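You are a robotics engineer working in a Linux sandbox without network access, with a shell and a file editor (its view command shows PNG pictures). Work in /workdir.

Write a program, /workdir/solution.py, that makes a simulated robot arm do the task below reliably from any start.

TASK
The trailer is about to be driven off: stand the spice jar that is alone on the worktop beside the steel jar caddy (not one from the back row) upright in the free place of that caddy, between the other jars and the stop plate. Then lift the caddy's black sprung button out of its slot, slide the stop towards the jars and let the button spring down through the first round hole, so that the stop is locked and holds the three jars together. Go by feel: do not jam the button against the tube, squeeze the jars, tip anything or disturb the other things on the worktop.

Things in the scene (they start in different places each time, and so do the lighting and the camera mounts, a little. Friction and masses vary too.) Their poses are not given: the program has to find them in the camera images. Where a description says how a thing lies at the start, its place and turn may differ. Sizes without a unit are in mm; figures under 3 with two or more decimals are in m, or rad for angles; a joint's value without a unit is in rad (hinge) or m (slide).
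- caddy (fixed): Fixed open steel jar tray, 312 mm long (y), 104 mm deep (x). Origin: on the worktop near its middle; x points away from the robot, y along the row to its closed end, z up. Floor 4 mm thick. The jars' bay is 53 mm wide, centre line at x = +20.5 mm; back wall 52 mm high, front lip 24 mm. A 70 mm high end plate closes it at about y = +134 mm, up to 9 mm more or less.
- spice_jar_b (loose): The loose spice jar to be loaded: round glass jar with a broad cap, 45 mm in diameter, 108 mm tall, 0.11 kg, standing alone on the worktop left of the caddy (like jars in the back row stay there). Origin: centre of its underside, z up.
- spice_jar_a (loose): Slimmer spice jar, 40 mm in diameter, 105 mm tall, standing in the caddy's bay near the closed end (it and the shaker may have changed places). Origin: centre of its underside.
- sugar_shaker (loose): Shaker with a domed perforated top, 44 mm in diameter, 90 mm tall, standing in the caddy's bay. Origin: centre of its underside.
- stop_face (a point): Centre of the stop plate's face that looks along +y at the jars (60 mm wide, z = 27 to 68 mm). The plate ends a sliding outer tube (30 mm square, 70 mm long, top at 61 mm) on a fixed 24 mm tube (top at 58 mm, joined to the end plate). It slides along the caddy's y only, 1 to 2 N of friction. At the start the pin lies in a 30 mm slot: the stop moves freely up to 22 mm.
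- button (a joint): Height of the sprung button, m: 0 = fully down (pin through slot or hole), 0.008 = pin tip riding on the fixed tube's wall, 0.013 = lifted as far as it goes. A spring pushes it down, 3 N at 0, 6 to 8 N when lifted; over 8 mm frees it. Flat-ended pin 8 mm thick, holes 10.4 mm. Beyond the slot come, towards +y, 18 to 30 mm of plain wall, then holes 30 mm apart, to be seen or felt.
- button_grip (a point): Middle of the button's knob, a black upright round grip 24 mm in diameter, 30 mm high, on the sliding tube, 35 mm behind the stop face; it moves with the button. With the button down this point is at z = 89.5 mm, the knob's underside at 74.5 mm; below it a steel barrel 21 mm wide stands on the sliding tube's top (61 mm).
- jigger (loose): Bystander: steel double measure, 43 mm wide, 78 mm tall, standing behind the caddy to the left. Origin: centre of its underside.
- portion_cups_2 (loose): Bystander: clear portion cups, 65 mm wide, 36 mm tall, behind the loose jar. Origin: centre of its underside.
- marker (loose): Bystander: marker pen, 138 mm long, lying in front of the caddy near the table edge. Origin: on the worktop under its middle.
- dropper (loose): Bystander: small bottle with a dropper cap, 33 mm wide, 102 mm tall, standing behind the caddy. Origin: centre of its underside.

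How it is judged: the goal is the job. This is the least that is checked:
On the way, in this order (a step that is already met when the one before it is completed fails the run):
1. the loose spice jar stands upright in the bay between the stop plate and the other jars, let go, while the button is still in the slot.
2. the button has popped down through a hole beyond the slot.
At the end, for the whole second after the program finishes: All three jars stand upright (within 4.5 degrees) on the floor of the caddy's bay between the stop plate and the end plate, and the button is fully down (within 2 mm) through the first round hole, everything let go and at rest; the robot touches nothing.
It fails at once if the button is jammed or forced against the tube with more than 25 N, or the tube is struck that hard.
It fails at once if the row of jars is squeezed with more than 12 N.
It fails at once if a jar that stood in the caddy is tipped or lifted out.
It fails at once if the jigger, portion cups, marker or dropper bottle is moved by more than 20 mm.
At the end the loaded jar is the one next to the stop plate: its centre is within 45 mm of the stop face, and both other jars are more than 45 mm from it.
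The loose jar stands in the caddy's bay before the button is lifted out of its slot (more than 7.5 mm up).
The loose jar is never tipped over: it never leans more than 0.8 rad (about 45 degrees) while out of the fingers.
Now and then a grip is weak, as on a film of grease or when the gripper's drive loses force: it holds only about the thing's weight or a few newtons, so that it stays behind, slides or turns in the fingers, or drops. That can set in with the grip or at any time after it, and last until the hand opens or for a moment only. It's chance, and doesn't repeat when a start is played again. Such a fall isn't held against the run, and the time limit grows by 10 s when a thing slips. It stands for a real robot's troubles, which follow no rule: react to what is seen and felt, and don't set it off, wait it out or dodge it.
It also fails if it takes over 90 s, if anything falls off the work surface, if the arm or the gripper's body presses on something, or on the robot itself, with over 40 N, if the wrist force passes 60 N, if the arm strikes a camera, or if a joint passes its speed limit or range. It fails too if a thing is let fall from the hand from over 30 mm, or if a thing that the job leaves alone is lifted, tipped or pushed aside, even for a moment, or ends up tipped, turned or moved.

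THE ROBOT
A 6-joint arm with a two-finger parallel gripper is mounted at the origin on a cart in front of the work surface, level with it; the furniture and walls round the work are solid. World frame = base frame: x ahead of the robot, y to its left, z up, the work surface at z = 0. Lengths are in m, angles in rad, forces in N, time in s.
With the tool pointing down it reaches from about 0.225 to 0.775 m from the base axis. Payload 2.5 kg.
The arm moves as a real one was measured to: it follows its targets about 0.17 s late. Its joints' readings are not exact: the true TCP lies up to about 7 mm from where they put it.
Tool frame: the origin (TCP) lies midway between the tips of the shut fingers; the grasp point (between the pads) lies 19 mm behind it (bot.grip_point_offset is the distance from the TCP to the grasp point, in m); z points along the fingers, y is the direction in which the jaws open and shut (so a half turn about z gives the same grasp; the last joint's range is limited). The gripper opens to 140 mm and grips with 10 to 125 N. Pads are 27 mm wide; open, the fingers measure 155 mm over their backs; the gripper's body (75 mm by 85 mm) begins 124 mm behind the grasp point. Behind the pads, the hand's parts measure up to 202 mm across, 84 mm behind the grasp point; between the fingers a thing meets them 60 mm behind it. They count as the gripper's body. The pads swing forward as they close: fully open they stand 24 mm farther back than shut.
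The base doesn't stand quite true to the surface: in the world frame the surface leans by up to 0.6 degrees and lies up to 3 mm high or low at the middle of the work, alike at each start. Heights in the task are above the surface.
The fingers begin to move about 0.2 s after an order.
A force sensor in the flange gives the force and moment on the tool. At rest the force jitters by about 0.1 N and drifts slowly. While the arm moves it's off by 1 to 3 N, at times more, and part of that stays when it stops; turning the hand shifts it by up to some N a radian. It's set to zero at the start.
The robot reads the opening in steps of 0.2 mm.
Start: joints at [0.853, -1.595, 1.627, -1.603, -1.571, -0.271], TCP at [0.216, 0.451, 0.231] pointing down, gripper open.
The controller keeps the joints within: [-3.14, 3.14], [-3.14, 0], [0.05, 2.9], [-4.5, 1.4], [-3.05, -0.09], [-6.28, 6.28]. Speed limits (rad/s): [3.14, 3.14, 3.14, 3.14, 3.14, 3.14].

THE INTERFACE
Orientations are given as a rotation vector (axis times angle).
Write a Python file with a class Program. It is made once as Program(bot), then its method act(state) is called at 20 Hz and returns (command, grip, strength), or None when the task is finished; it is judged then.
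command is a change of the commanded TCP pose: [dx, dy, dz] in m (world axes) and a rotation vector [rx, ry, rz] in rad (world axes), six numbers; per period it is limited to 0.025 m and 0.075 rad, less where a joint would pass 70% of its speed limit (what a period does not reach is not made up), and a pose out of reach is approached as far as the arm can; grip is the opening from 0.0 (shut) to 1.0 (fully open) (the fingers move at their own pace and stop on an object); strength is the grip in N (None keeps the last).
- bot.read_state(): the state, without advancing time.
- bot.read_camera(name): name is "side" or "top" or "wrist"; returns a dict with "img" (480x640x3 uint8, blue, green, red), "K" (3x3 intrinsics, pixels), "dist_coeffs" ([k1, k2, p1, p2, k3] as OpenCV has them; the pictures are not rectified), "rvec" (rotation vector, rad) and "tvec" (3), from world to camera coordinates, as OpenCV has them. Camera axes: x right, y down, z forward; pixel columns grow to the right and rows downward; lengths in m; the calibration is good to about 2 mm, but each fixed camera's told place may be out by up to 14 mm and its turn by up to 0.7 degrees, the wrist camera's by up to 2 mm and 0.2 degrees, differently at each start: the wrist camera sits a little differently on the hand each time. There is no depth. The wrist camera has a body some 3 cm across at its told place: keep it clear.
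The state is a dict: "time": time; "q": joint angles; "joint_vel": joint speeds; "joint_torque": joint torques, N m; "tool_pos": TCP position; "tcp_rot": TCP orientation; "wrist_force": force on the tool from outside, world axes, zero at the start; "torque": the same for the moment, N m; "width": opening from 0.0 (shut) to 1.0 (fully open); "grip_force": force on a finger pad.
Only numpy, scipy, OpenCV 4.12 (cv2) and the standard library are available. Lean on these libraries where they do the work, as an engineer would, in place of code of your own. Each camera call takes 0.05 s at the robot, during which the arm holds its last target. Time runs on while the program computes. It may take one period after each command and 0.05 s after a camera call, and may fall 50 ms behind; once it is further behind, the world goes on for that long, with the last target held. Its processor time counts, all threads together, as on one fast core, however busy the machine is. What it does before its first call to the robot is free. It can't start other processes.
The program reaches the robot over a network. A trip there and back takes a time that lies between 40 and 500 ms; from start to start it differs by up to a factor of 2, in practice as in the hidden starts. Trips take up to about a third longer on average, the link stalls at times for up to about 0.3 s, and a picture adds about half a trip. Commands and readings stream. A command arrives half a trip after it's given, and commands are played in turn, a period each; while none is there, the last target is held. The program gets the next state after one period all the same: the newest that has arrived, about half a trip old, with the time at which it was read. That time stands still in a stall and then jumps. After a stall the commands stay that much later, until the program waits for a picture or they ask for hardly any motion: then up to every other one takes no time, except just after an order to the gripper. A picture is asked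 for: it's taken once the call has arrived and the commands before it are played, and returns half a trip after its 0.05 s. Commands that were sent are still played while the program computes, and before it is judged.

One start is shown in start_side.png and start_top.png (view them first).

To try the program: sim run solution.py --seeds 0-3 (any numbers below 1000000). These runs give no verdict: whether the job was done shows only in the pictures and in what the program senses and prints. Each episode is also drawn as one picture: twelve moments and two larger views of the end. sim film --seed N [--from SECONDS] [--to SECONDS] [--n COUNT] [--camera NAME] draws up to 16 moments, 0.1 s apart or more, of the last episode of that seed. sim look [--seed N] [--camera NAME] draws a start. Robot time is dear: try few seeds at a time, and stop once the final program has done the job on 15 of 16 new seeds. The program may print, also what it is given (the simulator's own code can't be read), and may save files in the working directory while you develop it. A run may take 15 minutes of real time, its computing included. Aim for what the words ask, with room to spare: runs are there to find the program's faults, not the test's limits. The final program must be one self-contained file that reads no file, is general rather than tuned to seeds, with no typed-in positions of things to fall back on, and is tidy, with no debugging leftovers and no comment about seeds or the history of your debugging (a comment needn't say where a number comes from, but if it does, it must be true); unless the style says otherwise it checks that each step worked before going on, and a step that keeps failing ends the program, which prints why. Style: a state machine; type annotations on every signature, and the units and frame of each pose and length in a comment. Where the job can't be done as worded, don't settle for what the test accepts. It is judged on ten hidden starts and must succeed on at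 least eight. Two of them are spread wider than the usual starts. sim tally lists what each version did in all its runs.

View /workdir/start_side.png

View /workdir/start_top.png

```bash
cd /workdir; ls -la; sim --help; sim run --help; sim look --help; sim film --help; nproc; python3 -V
```

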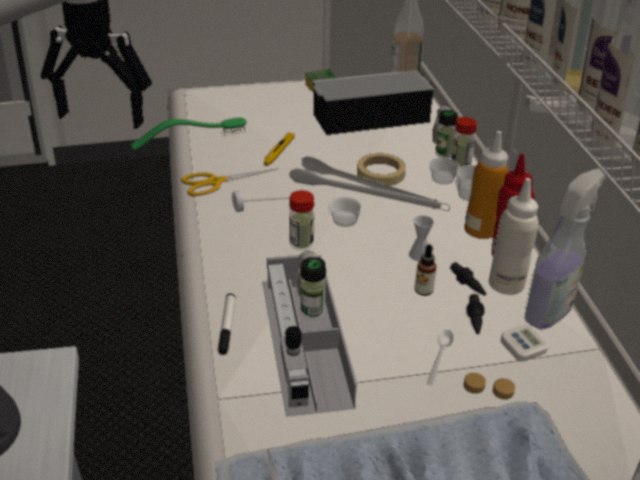

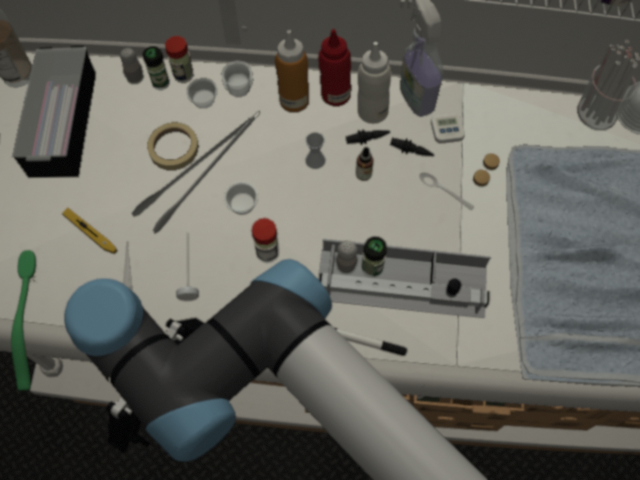

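```text
total 812
drwxr-xr-x  3 agent agent   4096 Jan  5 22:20 .
drwxr-xr-x 23 root  root    4096 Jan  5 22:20 ..
drwxr-xr-x  2 agent agent   4096 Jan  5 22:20 pics
-rw-r--r--  1 agent agent 481170 Jan  1  1970 start_side.png
-rw-r--r--  1 agent agent 333644 Jan  1  1970 start_top.png
usage: sim [-h] {run,look,film,tally} ...

positional arguments:
  {run,look,film,tally}

options:
  -h, --help            show this help message and exit
usage: sim run [-h] [--seeds SEEDS] [--film] program

positional arguments:
  program

options:
  -h, --help     show this help message and exit
  --seeds SEEDS
  --film
usage: sim look [-h] [--seed SEED] [--camera CAMERA]

options:
  -h, --help       show this help message and exit
  --seed SEED
  --camera CAMERA
usage: sim film [-h] [--seed SEED] [--from START] [--to STOP] [--n N]
                [--camera CAMERA]

options:
  -h, --help       show this help message and exit
  --seed SEED
  --from START
  --to STOP
  --n N
  --camera CAMERA
4
Python 3.13.15
```

```bash
cd /workdir; for s in 1 2 3 4 5 6; do sim look --seed $s --camera top; done; sim look --seed 1 --camera wrist; sim look --seed 1; ls pics; python3 -c "import cv2,scipy,matplotlib;print(1)"
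```

```text
picture: /workdir/pics/look_1.png
picture: /workdir/pics/look_2.png
picture: /workdir/pics/look_3.png
picture: /workdir/pics/look_4.png
picture: /workdir/pics/look_5.png
picture: /workdir/pics/look_6.png
picture: /workdir/pics/look_7.png
picture: /workdir/pics/look_8.png
look_1.png
look_2.png
look_3.png
look_4.png
look_5.png
look_6.png
look_7.png
look_8.png
Traceback (most recent call last):
  File "<string>", line 1, in <module>
    import cv2,scipy,matplotlib;print(1)
    ^^^^^^^^^^^^^^^^^^^^^^^^^^^
ModuleNotFoundError: No module named 'matplotlib'
```

```bash
cd /workdir; python3 -c "
import cv2,numpy as np
I=[cv2.imread(f'pics/look_{i}.png') for i in range(1,9)]
print([i.shape for i in I])
I=[cv2.resize(i,(640,480)) for i in I]
I.append(I[0]*0)
cv2.imwrite('m.png',np.vstack([np.hstack(I[k:k+3]) for k in (0,3,6)]))"
```

View /workdir/m.png

```text
[(480, 640, 3), (480, 640, 3), (480, 640, 3), (480, 640, 3), (480, 640, 3), (480, 640, 3), (480, 640, 3), (480, 640, 3)]
```

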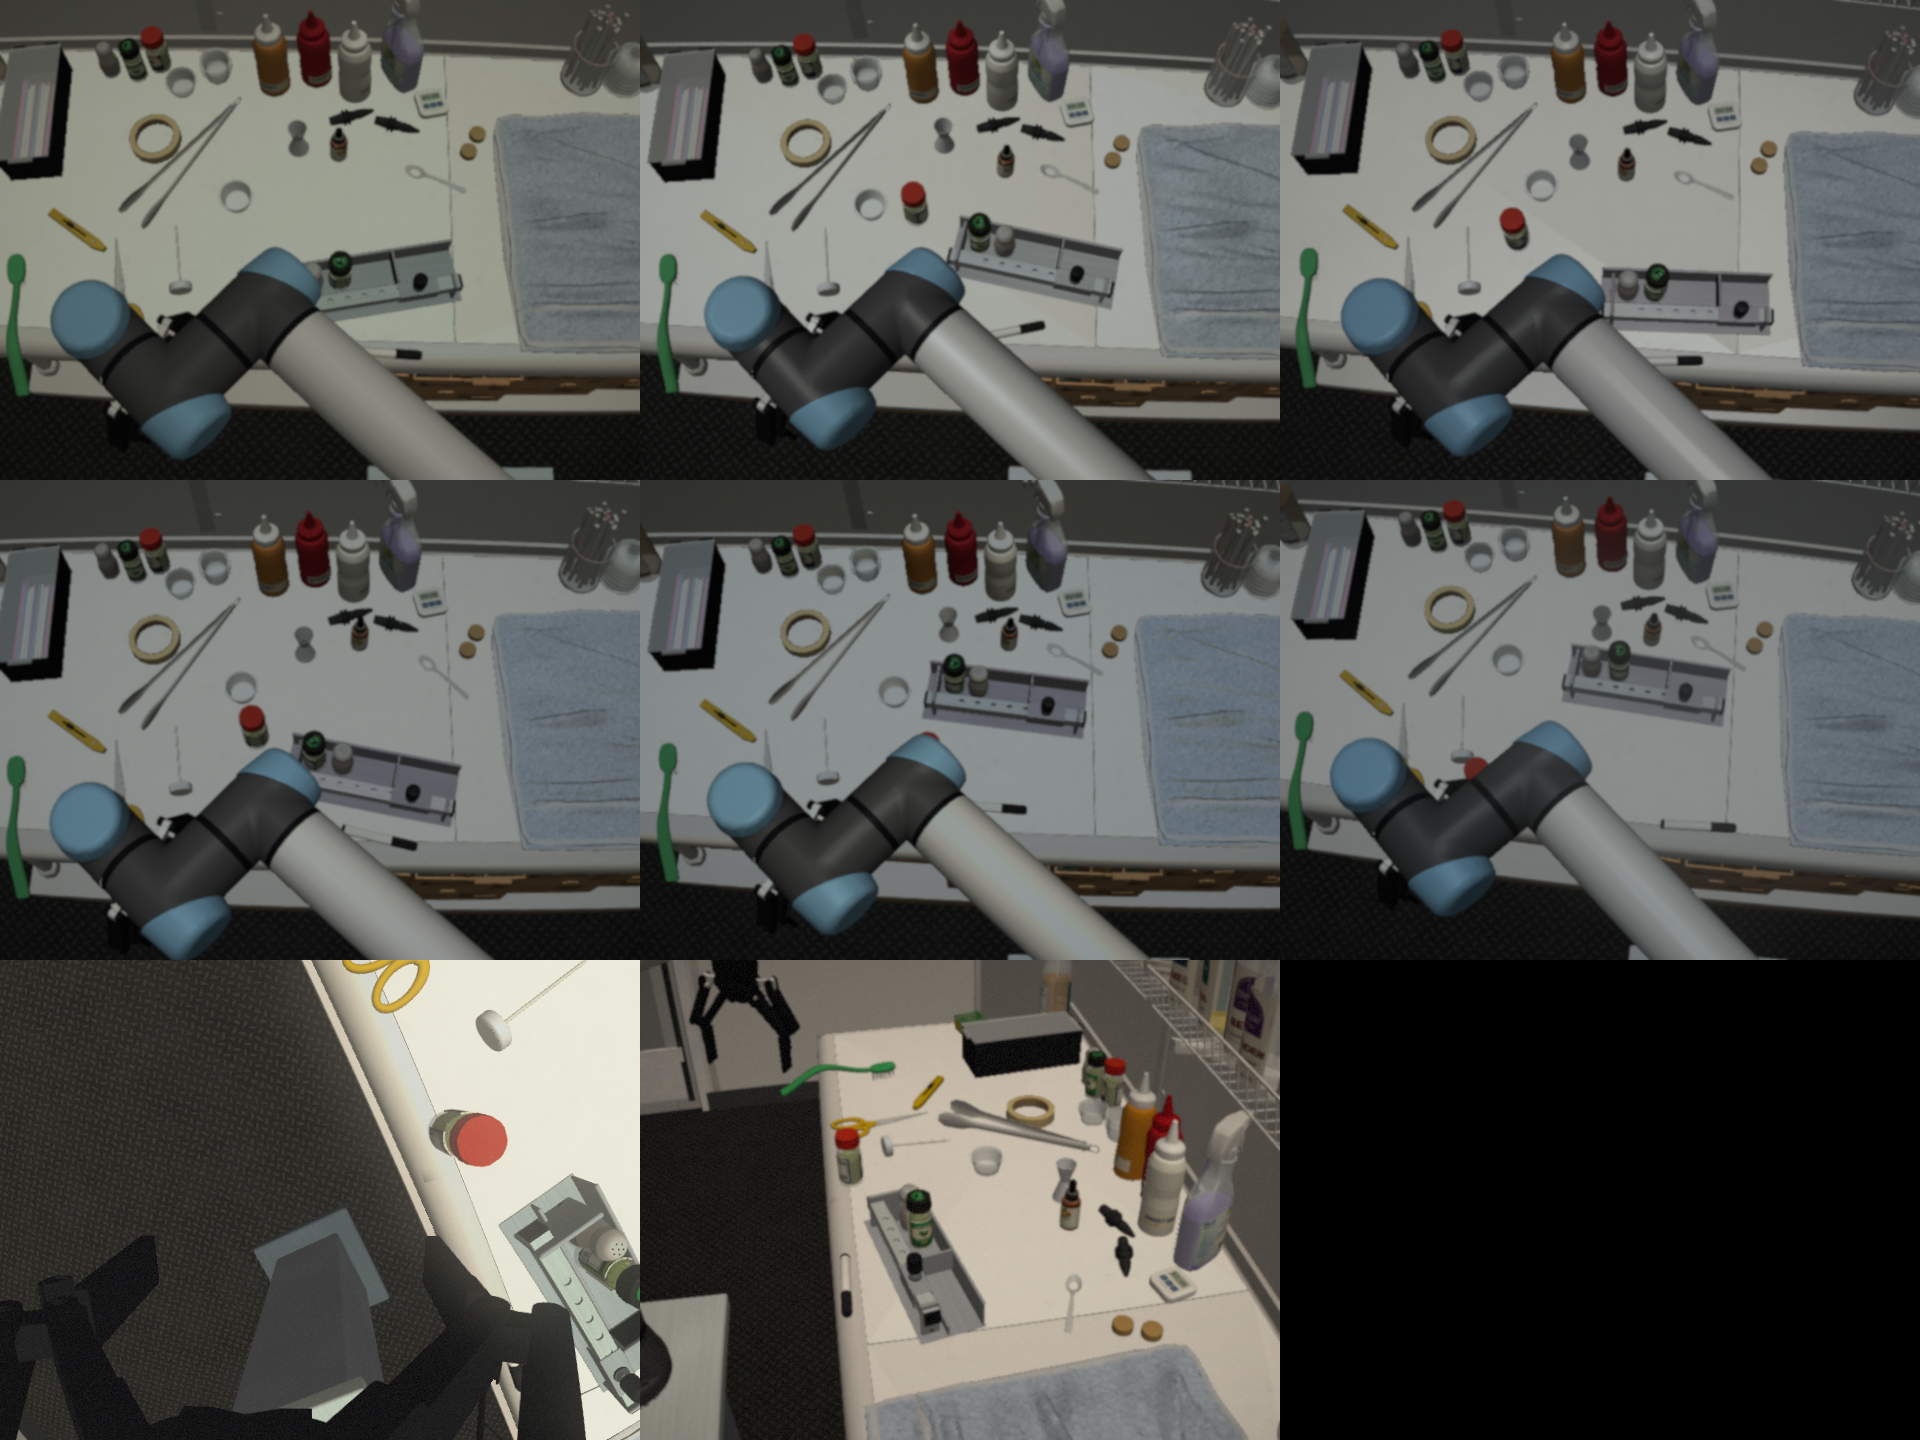

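```bash
cd /workdir; mkdir -p dev; cat > dev/p0.py <<'E'
import numpy as np, pickle
from scipy.spatial.transform import Rotation as R
np.set_printoptions(precision=4,suppress=True)
class Program:
    def __init__(s,bot): s.bot=bot
    def act(s,st):
        print(st, s.bot.grip_point_offset)
        Rt=R.from_rotvec(st['tcp_rot']).as_matrix(); print(Rt)
        for n in ['side','top','wrist']:
            c=s.bot.read_camera(n); Rc=R.from_rotvec(np.ravel(c['rvec'])).as_matrix(); p=-Rc.T@np.ravel(c['tvec'])
            print(n,c['K'],c['dist_coeffs'],p,Rc.T,s.bot.read_state()['time'], list(c))
        print(Rt.T@(p-st['tool_pos']),Rt.T@Rc.T)
        return None
E
sim run dev/p0.py --seeds 1
```

```text
seed 1: ran (1.95 s)
  peaks (forces smoothed over 0.04 s; joint_speed as a share of its limit): {'wrist_N': 0.02, 'joint_speed': 0.0}
  printed:
    {'time': 0.0, 'q': array([ 0.8527, -1.5945,  1.6272, -1.6035, -1.5708, -0.2713]), 'joint_vel': array([-0.0004,  0.0001,  0.0001, -0.0011,  0.003 ,  0.0018]), 'joint_torque': array([  0.1528, -23.1623, -23.6405,  -2.618 ,   0.0225,   0.0202]), 'tool_pos': array([0.216 , 0.4509, 0.2312]), 'tcp_rot': array([-2.6584, -1.6741, -0.    ]), 'wrist_force': array([0., 0., 0.]), 'torque': array([0.0083, 0.0055, 0.0031]), 'grip_force': 0.0, 'width': 1.0003499999999999} 0.0188
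    [[ 0.4321  0.9018  0.    ]
     [ 0.9018 -0.4321  0.    ]
     [ 0.      0.     -1.    ]]
    side [[788.0467   0.     317.522 ]
     [  0.     788.0467 243.746 ]
     [  0.       0.       1.    ]] [-0.2115  0.      0.      0.      0.    ] [ 0.3708 -0.8     0.8624] [[ 0.9845 -0.1128  0.1342]
     [-0.1752 -0.5999  0.7807]
     [-0.0075 -0.7921 -0.6104]] 0.1667 ['img', 'K', 'dist_coeffs', 'rvec', 'tvec']
    top [[741.7059   0.     324.8555]
     [  0.     741.7059 234.6856]
     [  0.       0.       1.    ]] [-0.1932  0.      0.      0.      0.    ] [0.0248 0.2143 1.2711] [[ 0.0337 -0.9225  0.3846]
     [-0.9992 -0.0221  0.0346]
     [-0.0234 -0.3855 -0.9224]] 0.3833 ['img', 'K', 'dist_coeffs', 'rvec', 'tvec']
    wrist [[411.5839   0.     325.0865]
     [  0.     411.5839 240.6336]
     [  0.       0.       1.    ]] [-0.0979  0.      0.      0.      0.    ] [0.2659 0.5151 0.4546] [[ 0.902  -0.4192 -0.1029]
     [-0.4317 -0.8763 -0.2138]
     [-0.0005  0.2372 -0.9715]] 0.5917 ['img', 'K', 'dist_coeffs', 'rvec', 'tvec']
    [ 0.0794  0.0172 -0.2234] [[ 0.0005 -0.9715 -0.2372]
     [ 1.      0.0006 -0.0004]
     [ 0.0006 -0.2372  0.9715]]
1 run
```

```bash
cd /workdir; cat > dev/base.py <<'E'
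import numpy as np, pickle, cv2
from scipy.spatial.transform import Rotation as R
np.set_printoptions(precision=4,suppress=True,linewidth=160)
def down(yaw): return R.from_euler('z',yaw)*R.from_euler('x',np.pi)
class Base:
    def __init__(s,bot):
        s.bot=bot; st=bot.read_state(); s.p=np.array(st['tool_pos']); s.r=R.from_rotvec(st['tcp_rot']); s.g=1.0; s.f=20; s.gen=s.run(); s.pics=[]; s.log=[]
    def act(s,st):
        s.st=st; s.log.append((st,s.p.copy()))
        try: c=next(s.gen)
        except StopIteration:
            import time
            pickle.dump((s.pics,s.log),open('dev/d_%s_%d.pkl'%(s.name,int(abs(np.ravel(s.pics[0]['tvec'])[0])*1e6)),'wb')); print(int(abs(np.ravel(s.pics[0]['tvec'])[0])*1e6)); return None
        return (np.zeros(6) if c is None else c),s.g,s.f
    def move(s,p,yaw,v=0.25,w=1.0):
        p=np.array(p,float); d=p-s.p; rv=(down(yaw)*s.r.inv()).as_rotvec()
        n=int(max(np.linalg.norm(d)/v*1.5,np.linalg.norm(rv)/w*1.5,0.3)*20)+1
        u=np.linspace(0,1,n+1); u=np.diff(u*u*(3-2*u))
        for k in u:
            s.p=s.p+d*k; yield np.r_[d*k,rv*k]
        s.r=down(yaw)
    def wait(s,t):
        for _ in range(int(t*20)): yield None
    def pic(s,n):
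        c=s.bot.read_camera(n); c['name']=n; c['st']=s.bot.read_state(); c['cmd']=s.p.copy(); s.pics.append(c); return c
E
python3 -c "
import numpy as np
Rm=np.array([[ 0.0337,-0.9225,0.3846],[-0.9992,-0.0221,0.0346],[-0.0234,-0.3855,-0.9224]]);p=np.array([0.0248,0.2143,1.2711])
for u,v,z in [(420,280,.1),(340,262,.105),(152,35,.1),(236,196,0),(300,340,0),(270,20,.2),(273,193,.108),(200,290,.108)]:
  d=Rm@[(u-325)/741,(v-235)/741,1];print(p+d*(z-p[2])/d[2])"
cat dev/base.py - > dev/p1.py <<'E'
class Program(Base):
    name='a'
    def run(s):
        s.pic('top'); s.pic('side')
        for p,y in [((0.42,0.25,0.25),np.pi/2),((0.43,0.10,0.25),np.pi/2),((0.43,0.06,0.15),np.pi/2),((0.40,0.10,0.15),0),((0.38,0.15,0.25),0)]:
            yield from s.move(p,y); yield from s.wait(0.7); s.pic('wrist'); print(s.st['time'],s.st['tool_pos']-s.p,s.st['wrist_force'],s.st['q'])
E
sim run dev/p1.py --seeds 1-2
```

```text
[0.43569022 0.09723496 0.1       ]
[0.46249042 0.23118688 0.105     ]
[0.92625312 0.60882107 0.1       ]
[0.63131102 0.43447752 0.        ]
[0.35388374 0.29916658 0.        ]
[0.88527127 0.36682761 0.2       ]
[0.58703032 0.35141747 0.108     ]
[0.40605831 0.46178313 0.108     ]
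seed 1: ran (12.87 s)
  peaks (forces smoothed over 0.04 s; joint_speed as a share of its limit): {'wrist_N': 1.15, 'joint_speed': 0.33}
  printed:
    2.8333 [-0.  0. -0.] [ 0.9743  2.0549 -0.3901] [ 0.2592 -1.6224  1.606  -1.5544 -1.5708 -1.3115]
    4.75 [-0.  0. -0.] [ 1.2113  1.916  -0.1528] [-0.0799 -1.7391  1.7088 -1.5405 -1.5708 -1.6506]
    6.3333 [-0. -0.  0.] [0.8137 2.0431 0.107 ] [-0.1751 -1.7337  1.9614 -1.7985 -1.5708 -1.7459]
    9.6583 [-0.  0. -0.] [-4.4953 -0.4831  0.2954] [-0.086  -1.7914  2.0069 -1.7863 -1.5708 -0.0861]
    11.2917 [-0. -0. -0.] [-3.6272 -0.5138 -0.2192] [ 0.0418 -1.8219  1.773  -1.5219 -1.5708  0.0417]
    243067
seed 2: ran (13.26 s)
  peaks (forces smoothed over 0.04 s; joint_speed as a share of its limit): {'wrist_N': 1.17, 'joint_speed': 0.33}
  printed:
    2.9083 [0. 0. 0.] [ 0.0249  0.6379 -0.1347] [ 0.2592 -1.6223  1.6059 -1.5544 -1.5708 -1.3116]
    4.8667 [ 0.  0. -0.] [0.3634 0.7594 0.0482] [-0.0799 -1.739   1.7087 -1.5405 -1.5708 -1.6506]
    6.5083 [0. 0. 0.] [0.1774 0.4525 0.2449] [-0.1751 -1.7336  1.9613 -1.7984 -1.5708 -1.7459]
    9.9 [ 0. -0.  0.] [-1.3107 -1.0439  0.2842] [-0.086  -1.7914  2.0069 -1.7863 -1.5708 -0.0861]
    11.5833 [ 0. -0. -0.] [-0.9573 -1.3464 -0.5414] [ 0.0417 -1.8219  1.773  -1.5219 -1.5708  0.0417]
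    230661
seed 1 drawn, picture: /workdir/pics/film_3_1.png
seed 2 drawn, picture: /workdir/pics/film_3_2.png
2 run
```

```bash
cd /workdir; cat > dev/mont.py <<'E'
import sys,pickle,cv2,numpy as np
I=[]
for f in sys.argv[1:]:
    I+=[c['img'] for c in pickle.load(open(f,'rb'))[0] if c['name']=='wrist']
while len(I)%3: I.append(I[0]*0)
cv2.imwrite('m.png',np.vstack([np.hstack(I[k:k+3]) for k in range(0,len(I),3)]))
E
python3 dev/mont.py dev/d_a_243067.pkl dev/d_a_230661.pkl
```

View /workdir/m.png

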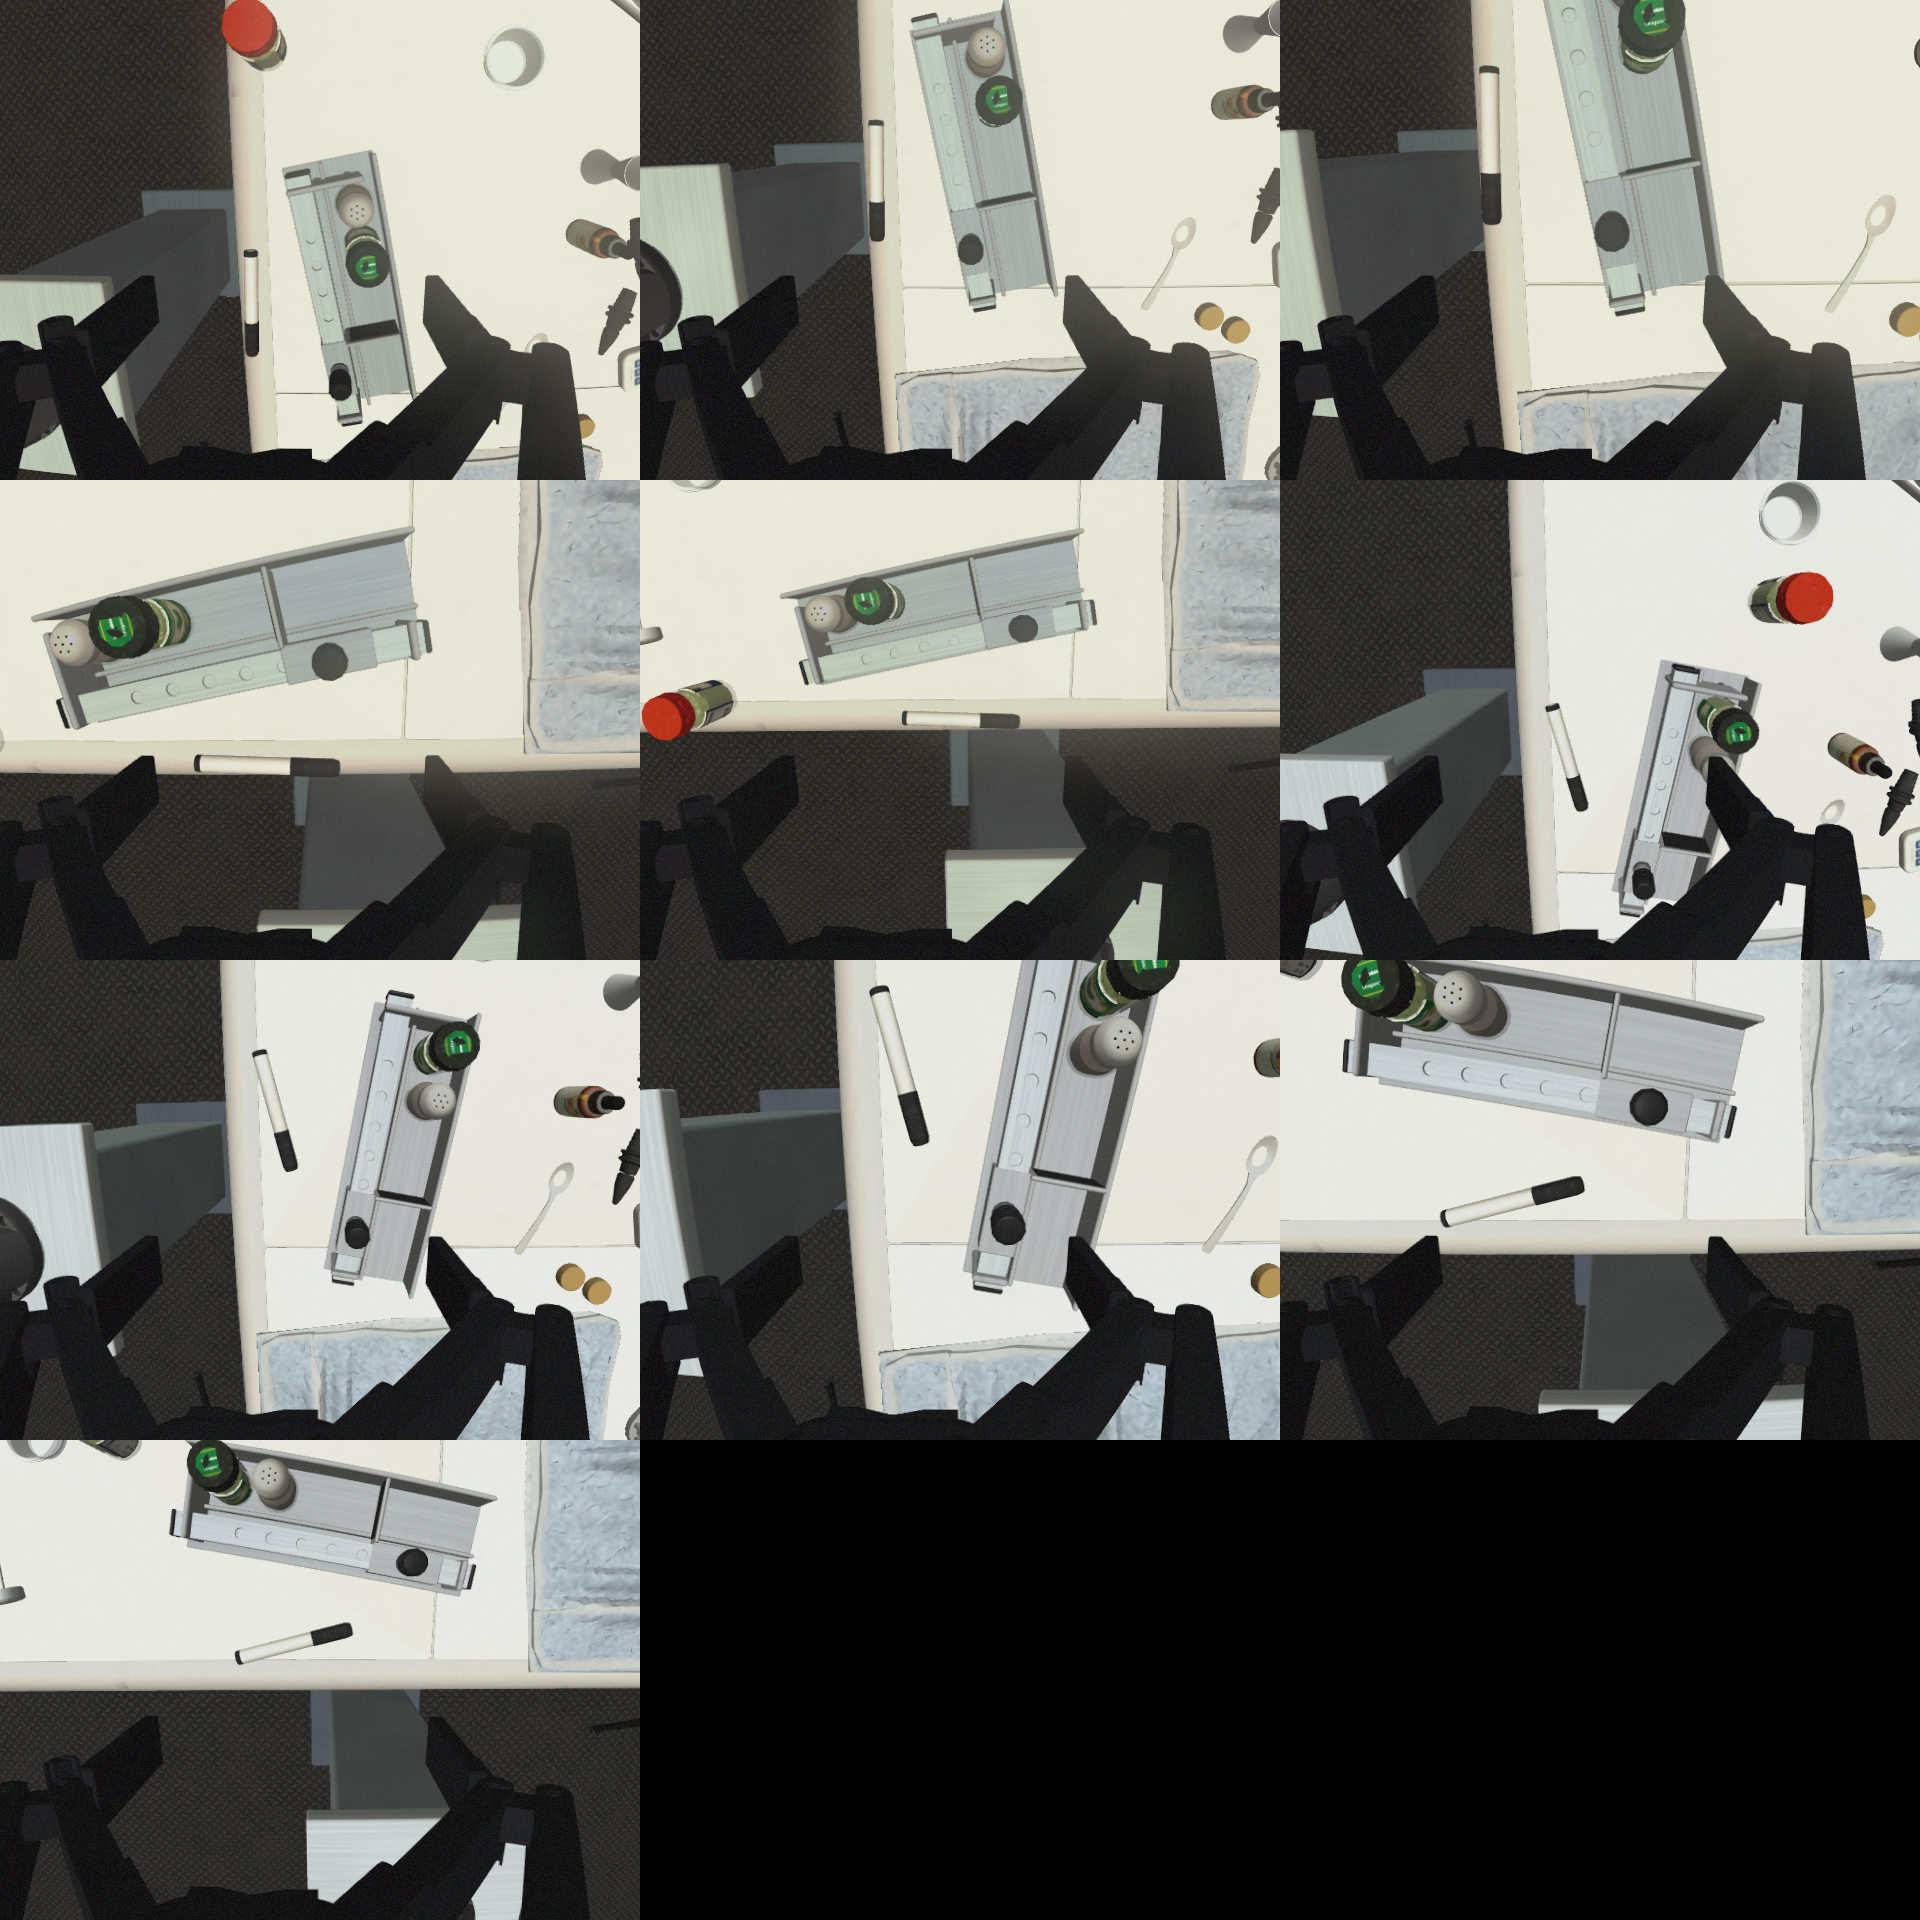

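```bash
cd /workdir; cat > dev/u.py <<'E'
import sys,pickle,cv2,numpy as np
from scipy.spatial.transform import Rotation as R
np.set_printoptions(precision=4,suppress=True,linewidth=160)
def proj(c,P):
    Rc=R.from_rotvec(np.ravel(c['rvec'])).as_matrix(); X=P@Rc.T+np.ravel(c['tvec']); n=X[...,:2]/X[...,2:]
    n=n*(1+np.ravel(c['dist_coeffs'])[0]*(n**2).sum(-1,keepdims=True)); K=c['K']
    return n*[K[0,0],K[1,1]]+K[:2,2]
def ortho(c,x0,x1,y0,y1,z,res=0.0003):
    X,Y=np.meshgrid(np.arange(x1,x0,-res),np.arange(y1,y0,-res),indexing='ij')
    uv=proj(c,np.stack([X,Y,X*0+z],-1)).astype(np.float32)
    return cv2.remap(c['img'],uv,None,cv2.INTER_CUBIC)
E
python3 -c "
from dev.u import *
for f,x,o in [('243067',0.43,'m.png'),('230661',0.49,'m2.png')]:
  P=pickle.load(open(f'dev/d_a_{f}.pkl','rb'))[0][2:]
  for c in P:
    Rt=R.from_rotvec(c['st']['tcp_rot']).as_matrix();Rc=R.from_rotvec(np.ravel(c['rvec'])).as_matrix(); p=-Rc.T@np.ravel(c['tvec']);print(Rt.T@(p-c['st']['tool_pos']),R.from_matrix(Rt.T@Rc.T).as_rotvec(),c['K'][0],c['dist_coeffs'])
  cv2.imwrite(o,np.vstack([ortho(c,x-.08,x+.08,0.0,0.36,0.058,0.00035) for c in P[1:]]))
"
```

View /workdir/m.png

View /workdir/m2.png

```text
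[ 0.0794  0.0172 -0.2234] [-0.1876 -0.1884  1.5621] [411.5839   0.     325.0865] [-0.0979  0.      0.      0.      0.    ]
[ 0.0794  0.0172 -0.2234] [-0.1876 -0.1884  1.5621] [411.5839   0.     325.0865] [-0.0979  0.      0.      0.      0.    ]
[ 0.0794  0.0172 -0.2234] [-0.1876 -0.1884  1.5621] [411.5839   0.     325.0865] [-0.0979  0.      0.      0.      0.    ]
[ 0.0794  0.0172 -0.2234] [-0.1876 -0.1884  1.5621] [411.5839   0.     325.0865] [-0.0979  0.      0.      0.      0.    ]
[ 0.0794  0.0172 -0.2234] [-0.1876 -0.1884  1.5621] [411.5839   0.     325.0865] [-0.0979  0.      0.      0.      0.    ]
[ 0.0794  0.0172 -0.2234] [-0.1876 -0.1884  1.5621] [411.5839   0.     325.0865] [-0.0979  0.      0.      0.      0.    ]
[ 0.0794  0.0172 -0.2234] [-0.1876 -0.1884  1.5621] [411.5839   0.     325.0865] [-0.0979  0.      0.      0.      0.    ]
[ 0.0794  0.0172 -0.2234] [-0.1877 -0.1884  1.5621] [411.5839   0.     325.0865] [-0.0979  0.      0.      0.      0.    ]
[ 0.0794  0.0172 -0.2234] [-0.1876 -0.1884  1.5621] [411.5839   0.     325.0865] [-0.0979  0.      0.      0.      0.    ]
[ 0.0794  0.0173 -0.2234] [-0.1876 -0.1884  1.5621] [411.5839   0.     325.0865] [-0.0979  0.      0.      0.      0.    ]
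```

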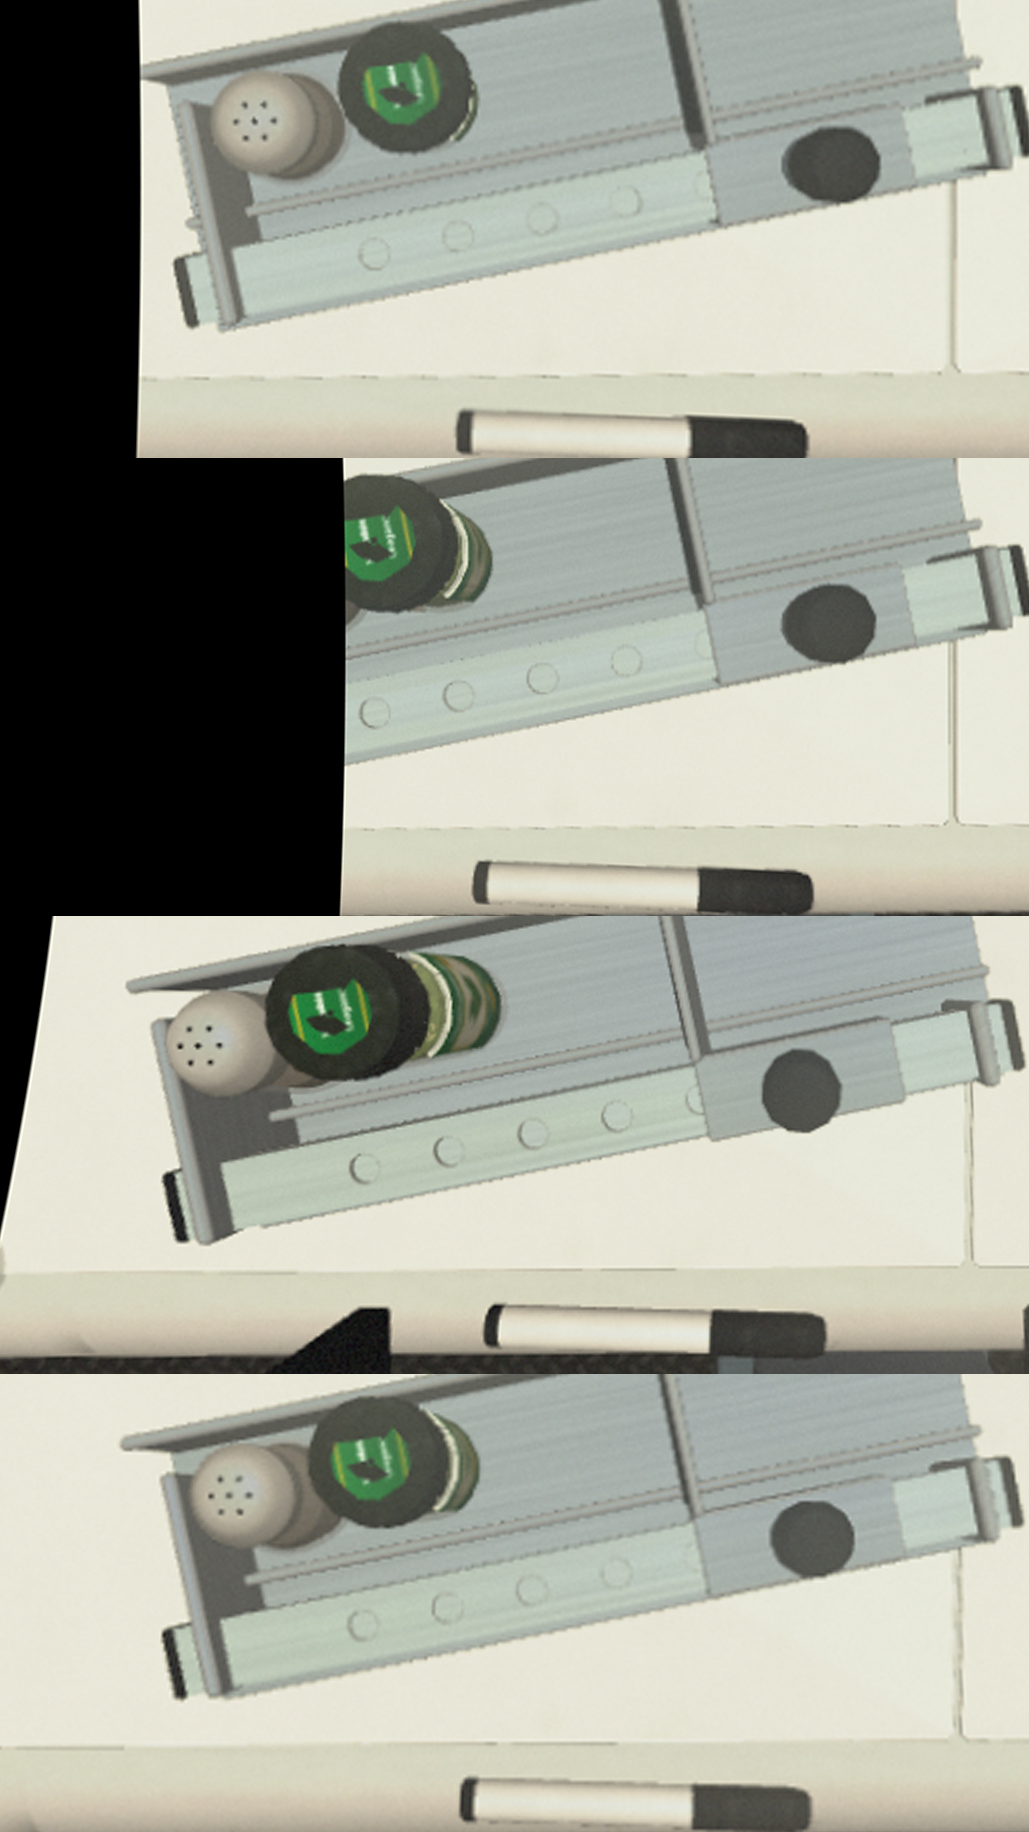

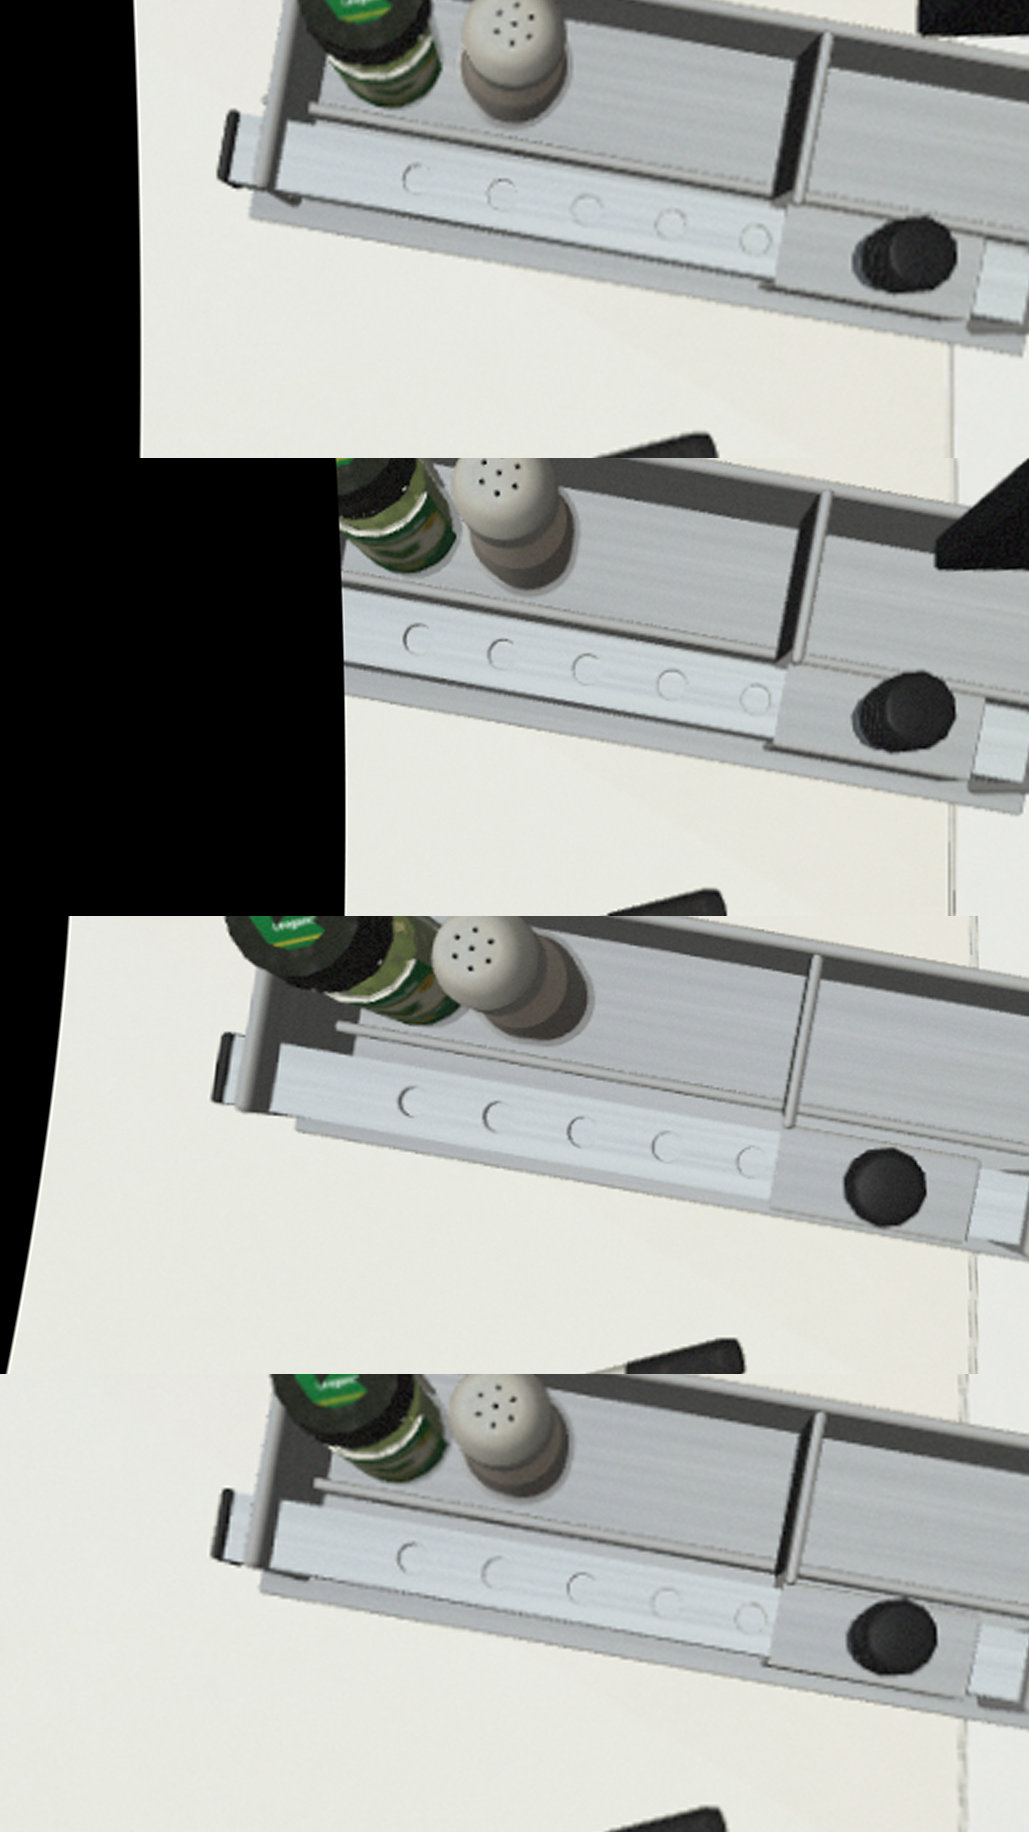

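```bash
cd /workdir; cat > dev/vis.py <<'E'
from __future__ import annotations
from dataclasses import dataclass
import cv2, numpy as np
from scipy import ndimage, optimize
from scipy.spatial.transform import Rotation
Array=np.ndarray
KNOB_RADIUS,KNOB_BOTTOM,KNOB_TOP=0.012,0.0745,0.1045
HOLE_RADIUS,HOLE_PITCH,HOLE_Z=0.0052,0.030,0.057
def turn(yaw): return np.array([[np.cos(yaw),-np.sin(yaw)],[np.sin(yaw),np.cos(yaw)]])
class Shot:
    def __init__(self,c):
        self.img=c['img'];self.K=np.asarray(c['K'],float);self.dist=np.asarray(c['dist_coeffs'],float)
        self.rot=Rotation.from_rotvec(np.ravel(c['rvec'])).as_matrix(); self.eye=-self.rot.T@np.ravel(c['tvec'])
        self.grey=cv2.cvtColor(self.img,cv2.COLOR_BGR2GRAY).astype(np.float32)
    def on_plane(self,px,z):
        n=cv2.undistortPoints(np.asarray(px,float).reshape(-1,1,2),self.K,self.dist).reshape(-1,2)
        rays=np.c_[n,np.ones(len(n))]@self.rot
        return self.eye[:2]+rays[:,:2]*((z-self.eye[2])/rays[:,2:])
    def plan(self,layer,corner,yaw,z,shape,res):
        ax=turn(yaw)
        H=self.rot@np.column_stack([np.r_[ax[:,1]*res,0],np.r_[ax[:,0]*res,0],np.r_[corner,z]-self.eye])
        mx,my=cv2.initUndistortRectifyMap(self.K,self.dist,np.linalg.inv(H),np.eye(3),shape[::-1],cv2.CV_32FC1)
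        return cv2.remap(layer,mx,my,cv2.INTER_CUBIC,borderMode=cv2.BORDER_REPLICATE)
def holes(shot,knob,yaw,dz,dbg=None):
    res=0.00025; half=0.014
    corner=knob+turn(yaw)@[-half,0.0]
    strip=shot.plan(shot.grey,corner,yaw,HOLE_Z+dz,(113,880),res)
    bg=cv2.morphologyEx(strip,cv2.MORPH_CLOSE,np.ones((1,13),np.uint8))
    dark=np.minimum(bg-strip,25)
    yy,xx=np.mgrid[-30:31,-30:31]*res; r=np.hypot(xx,yy)
    ring=np.exp(-0.5*((r-HOLE_RADIUS)/0.0005)**2).astype(np.float32)
    sc=cv2.matchTemplate(dark,ring,cv2.TM_CCOEFF_NORMED)
    if dbg is not None: dbg+= [strip,dark*10,np.pad(sc,30)*400]
    return sc
E
cat > dev/t1.py <<'E'
from vis import *
import pickle
out=[]
for f,k,yaw in [('243067',(0.51-175*.00035,0.36-802*.00035),np.radians(11.6)),('230661',(0.57-270*.00035,0.36-882*.00035),np.radians(-10))]:
  P=pickle.load(open(f'dev/d_a_{f}.pkl','rb'))[0][3:]
  d=[]
  for c in P: holes(Shot(c),np.array(k),yaw,0,d)
  out.append(np.vstack(d))
cv2.imwrite('m.png',np.clip(np.hstack(out),0,255).astype(np.uint8))
E
python3 dev/t1.py
```

View /workdir/m.png

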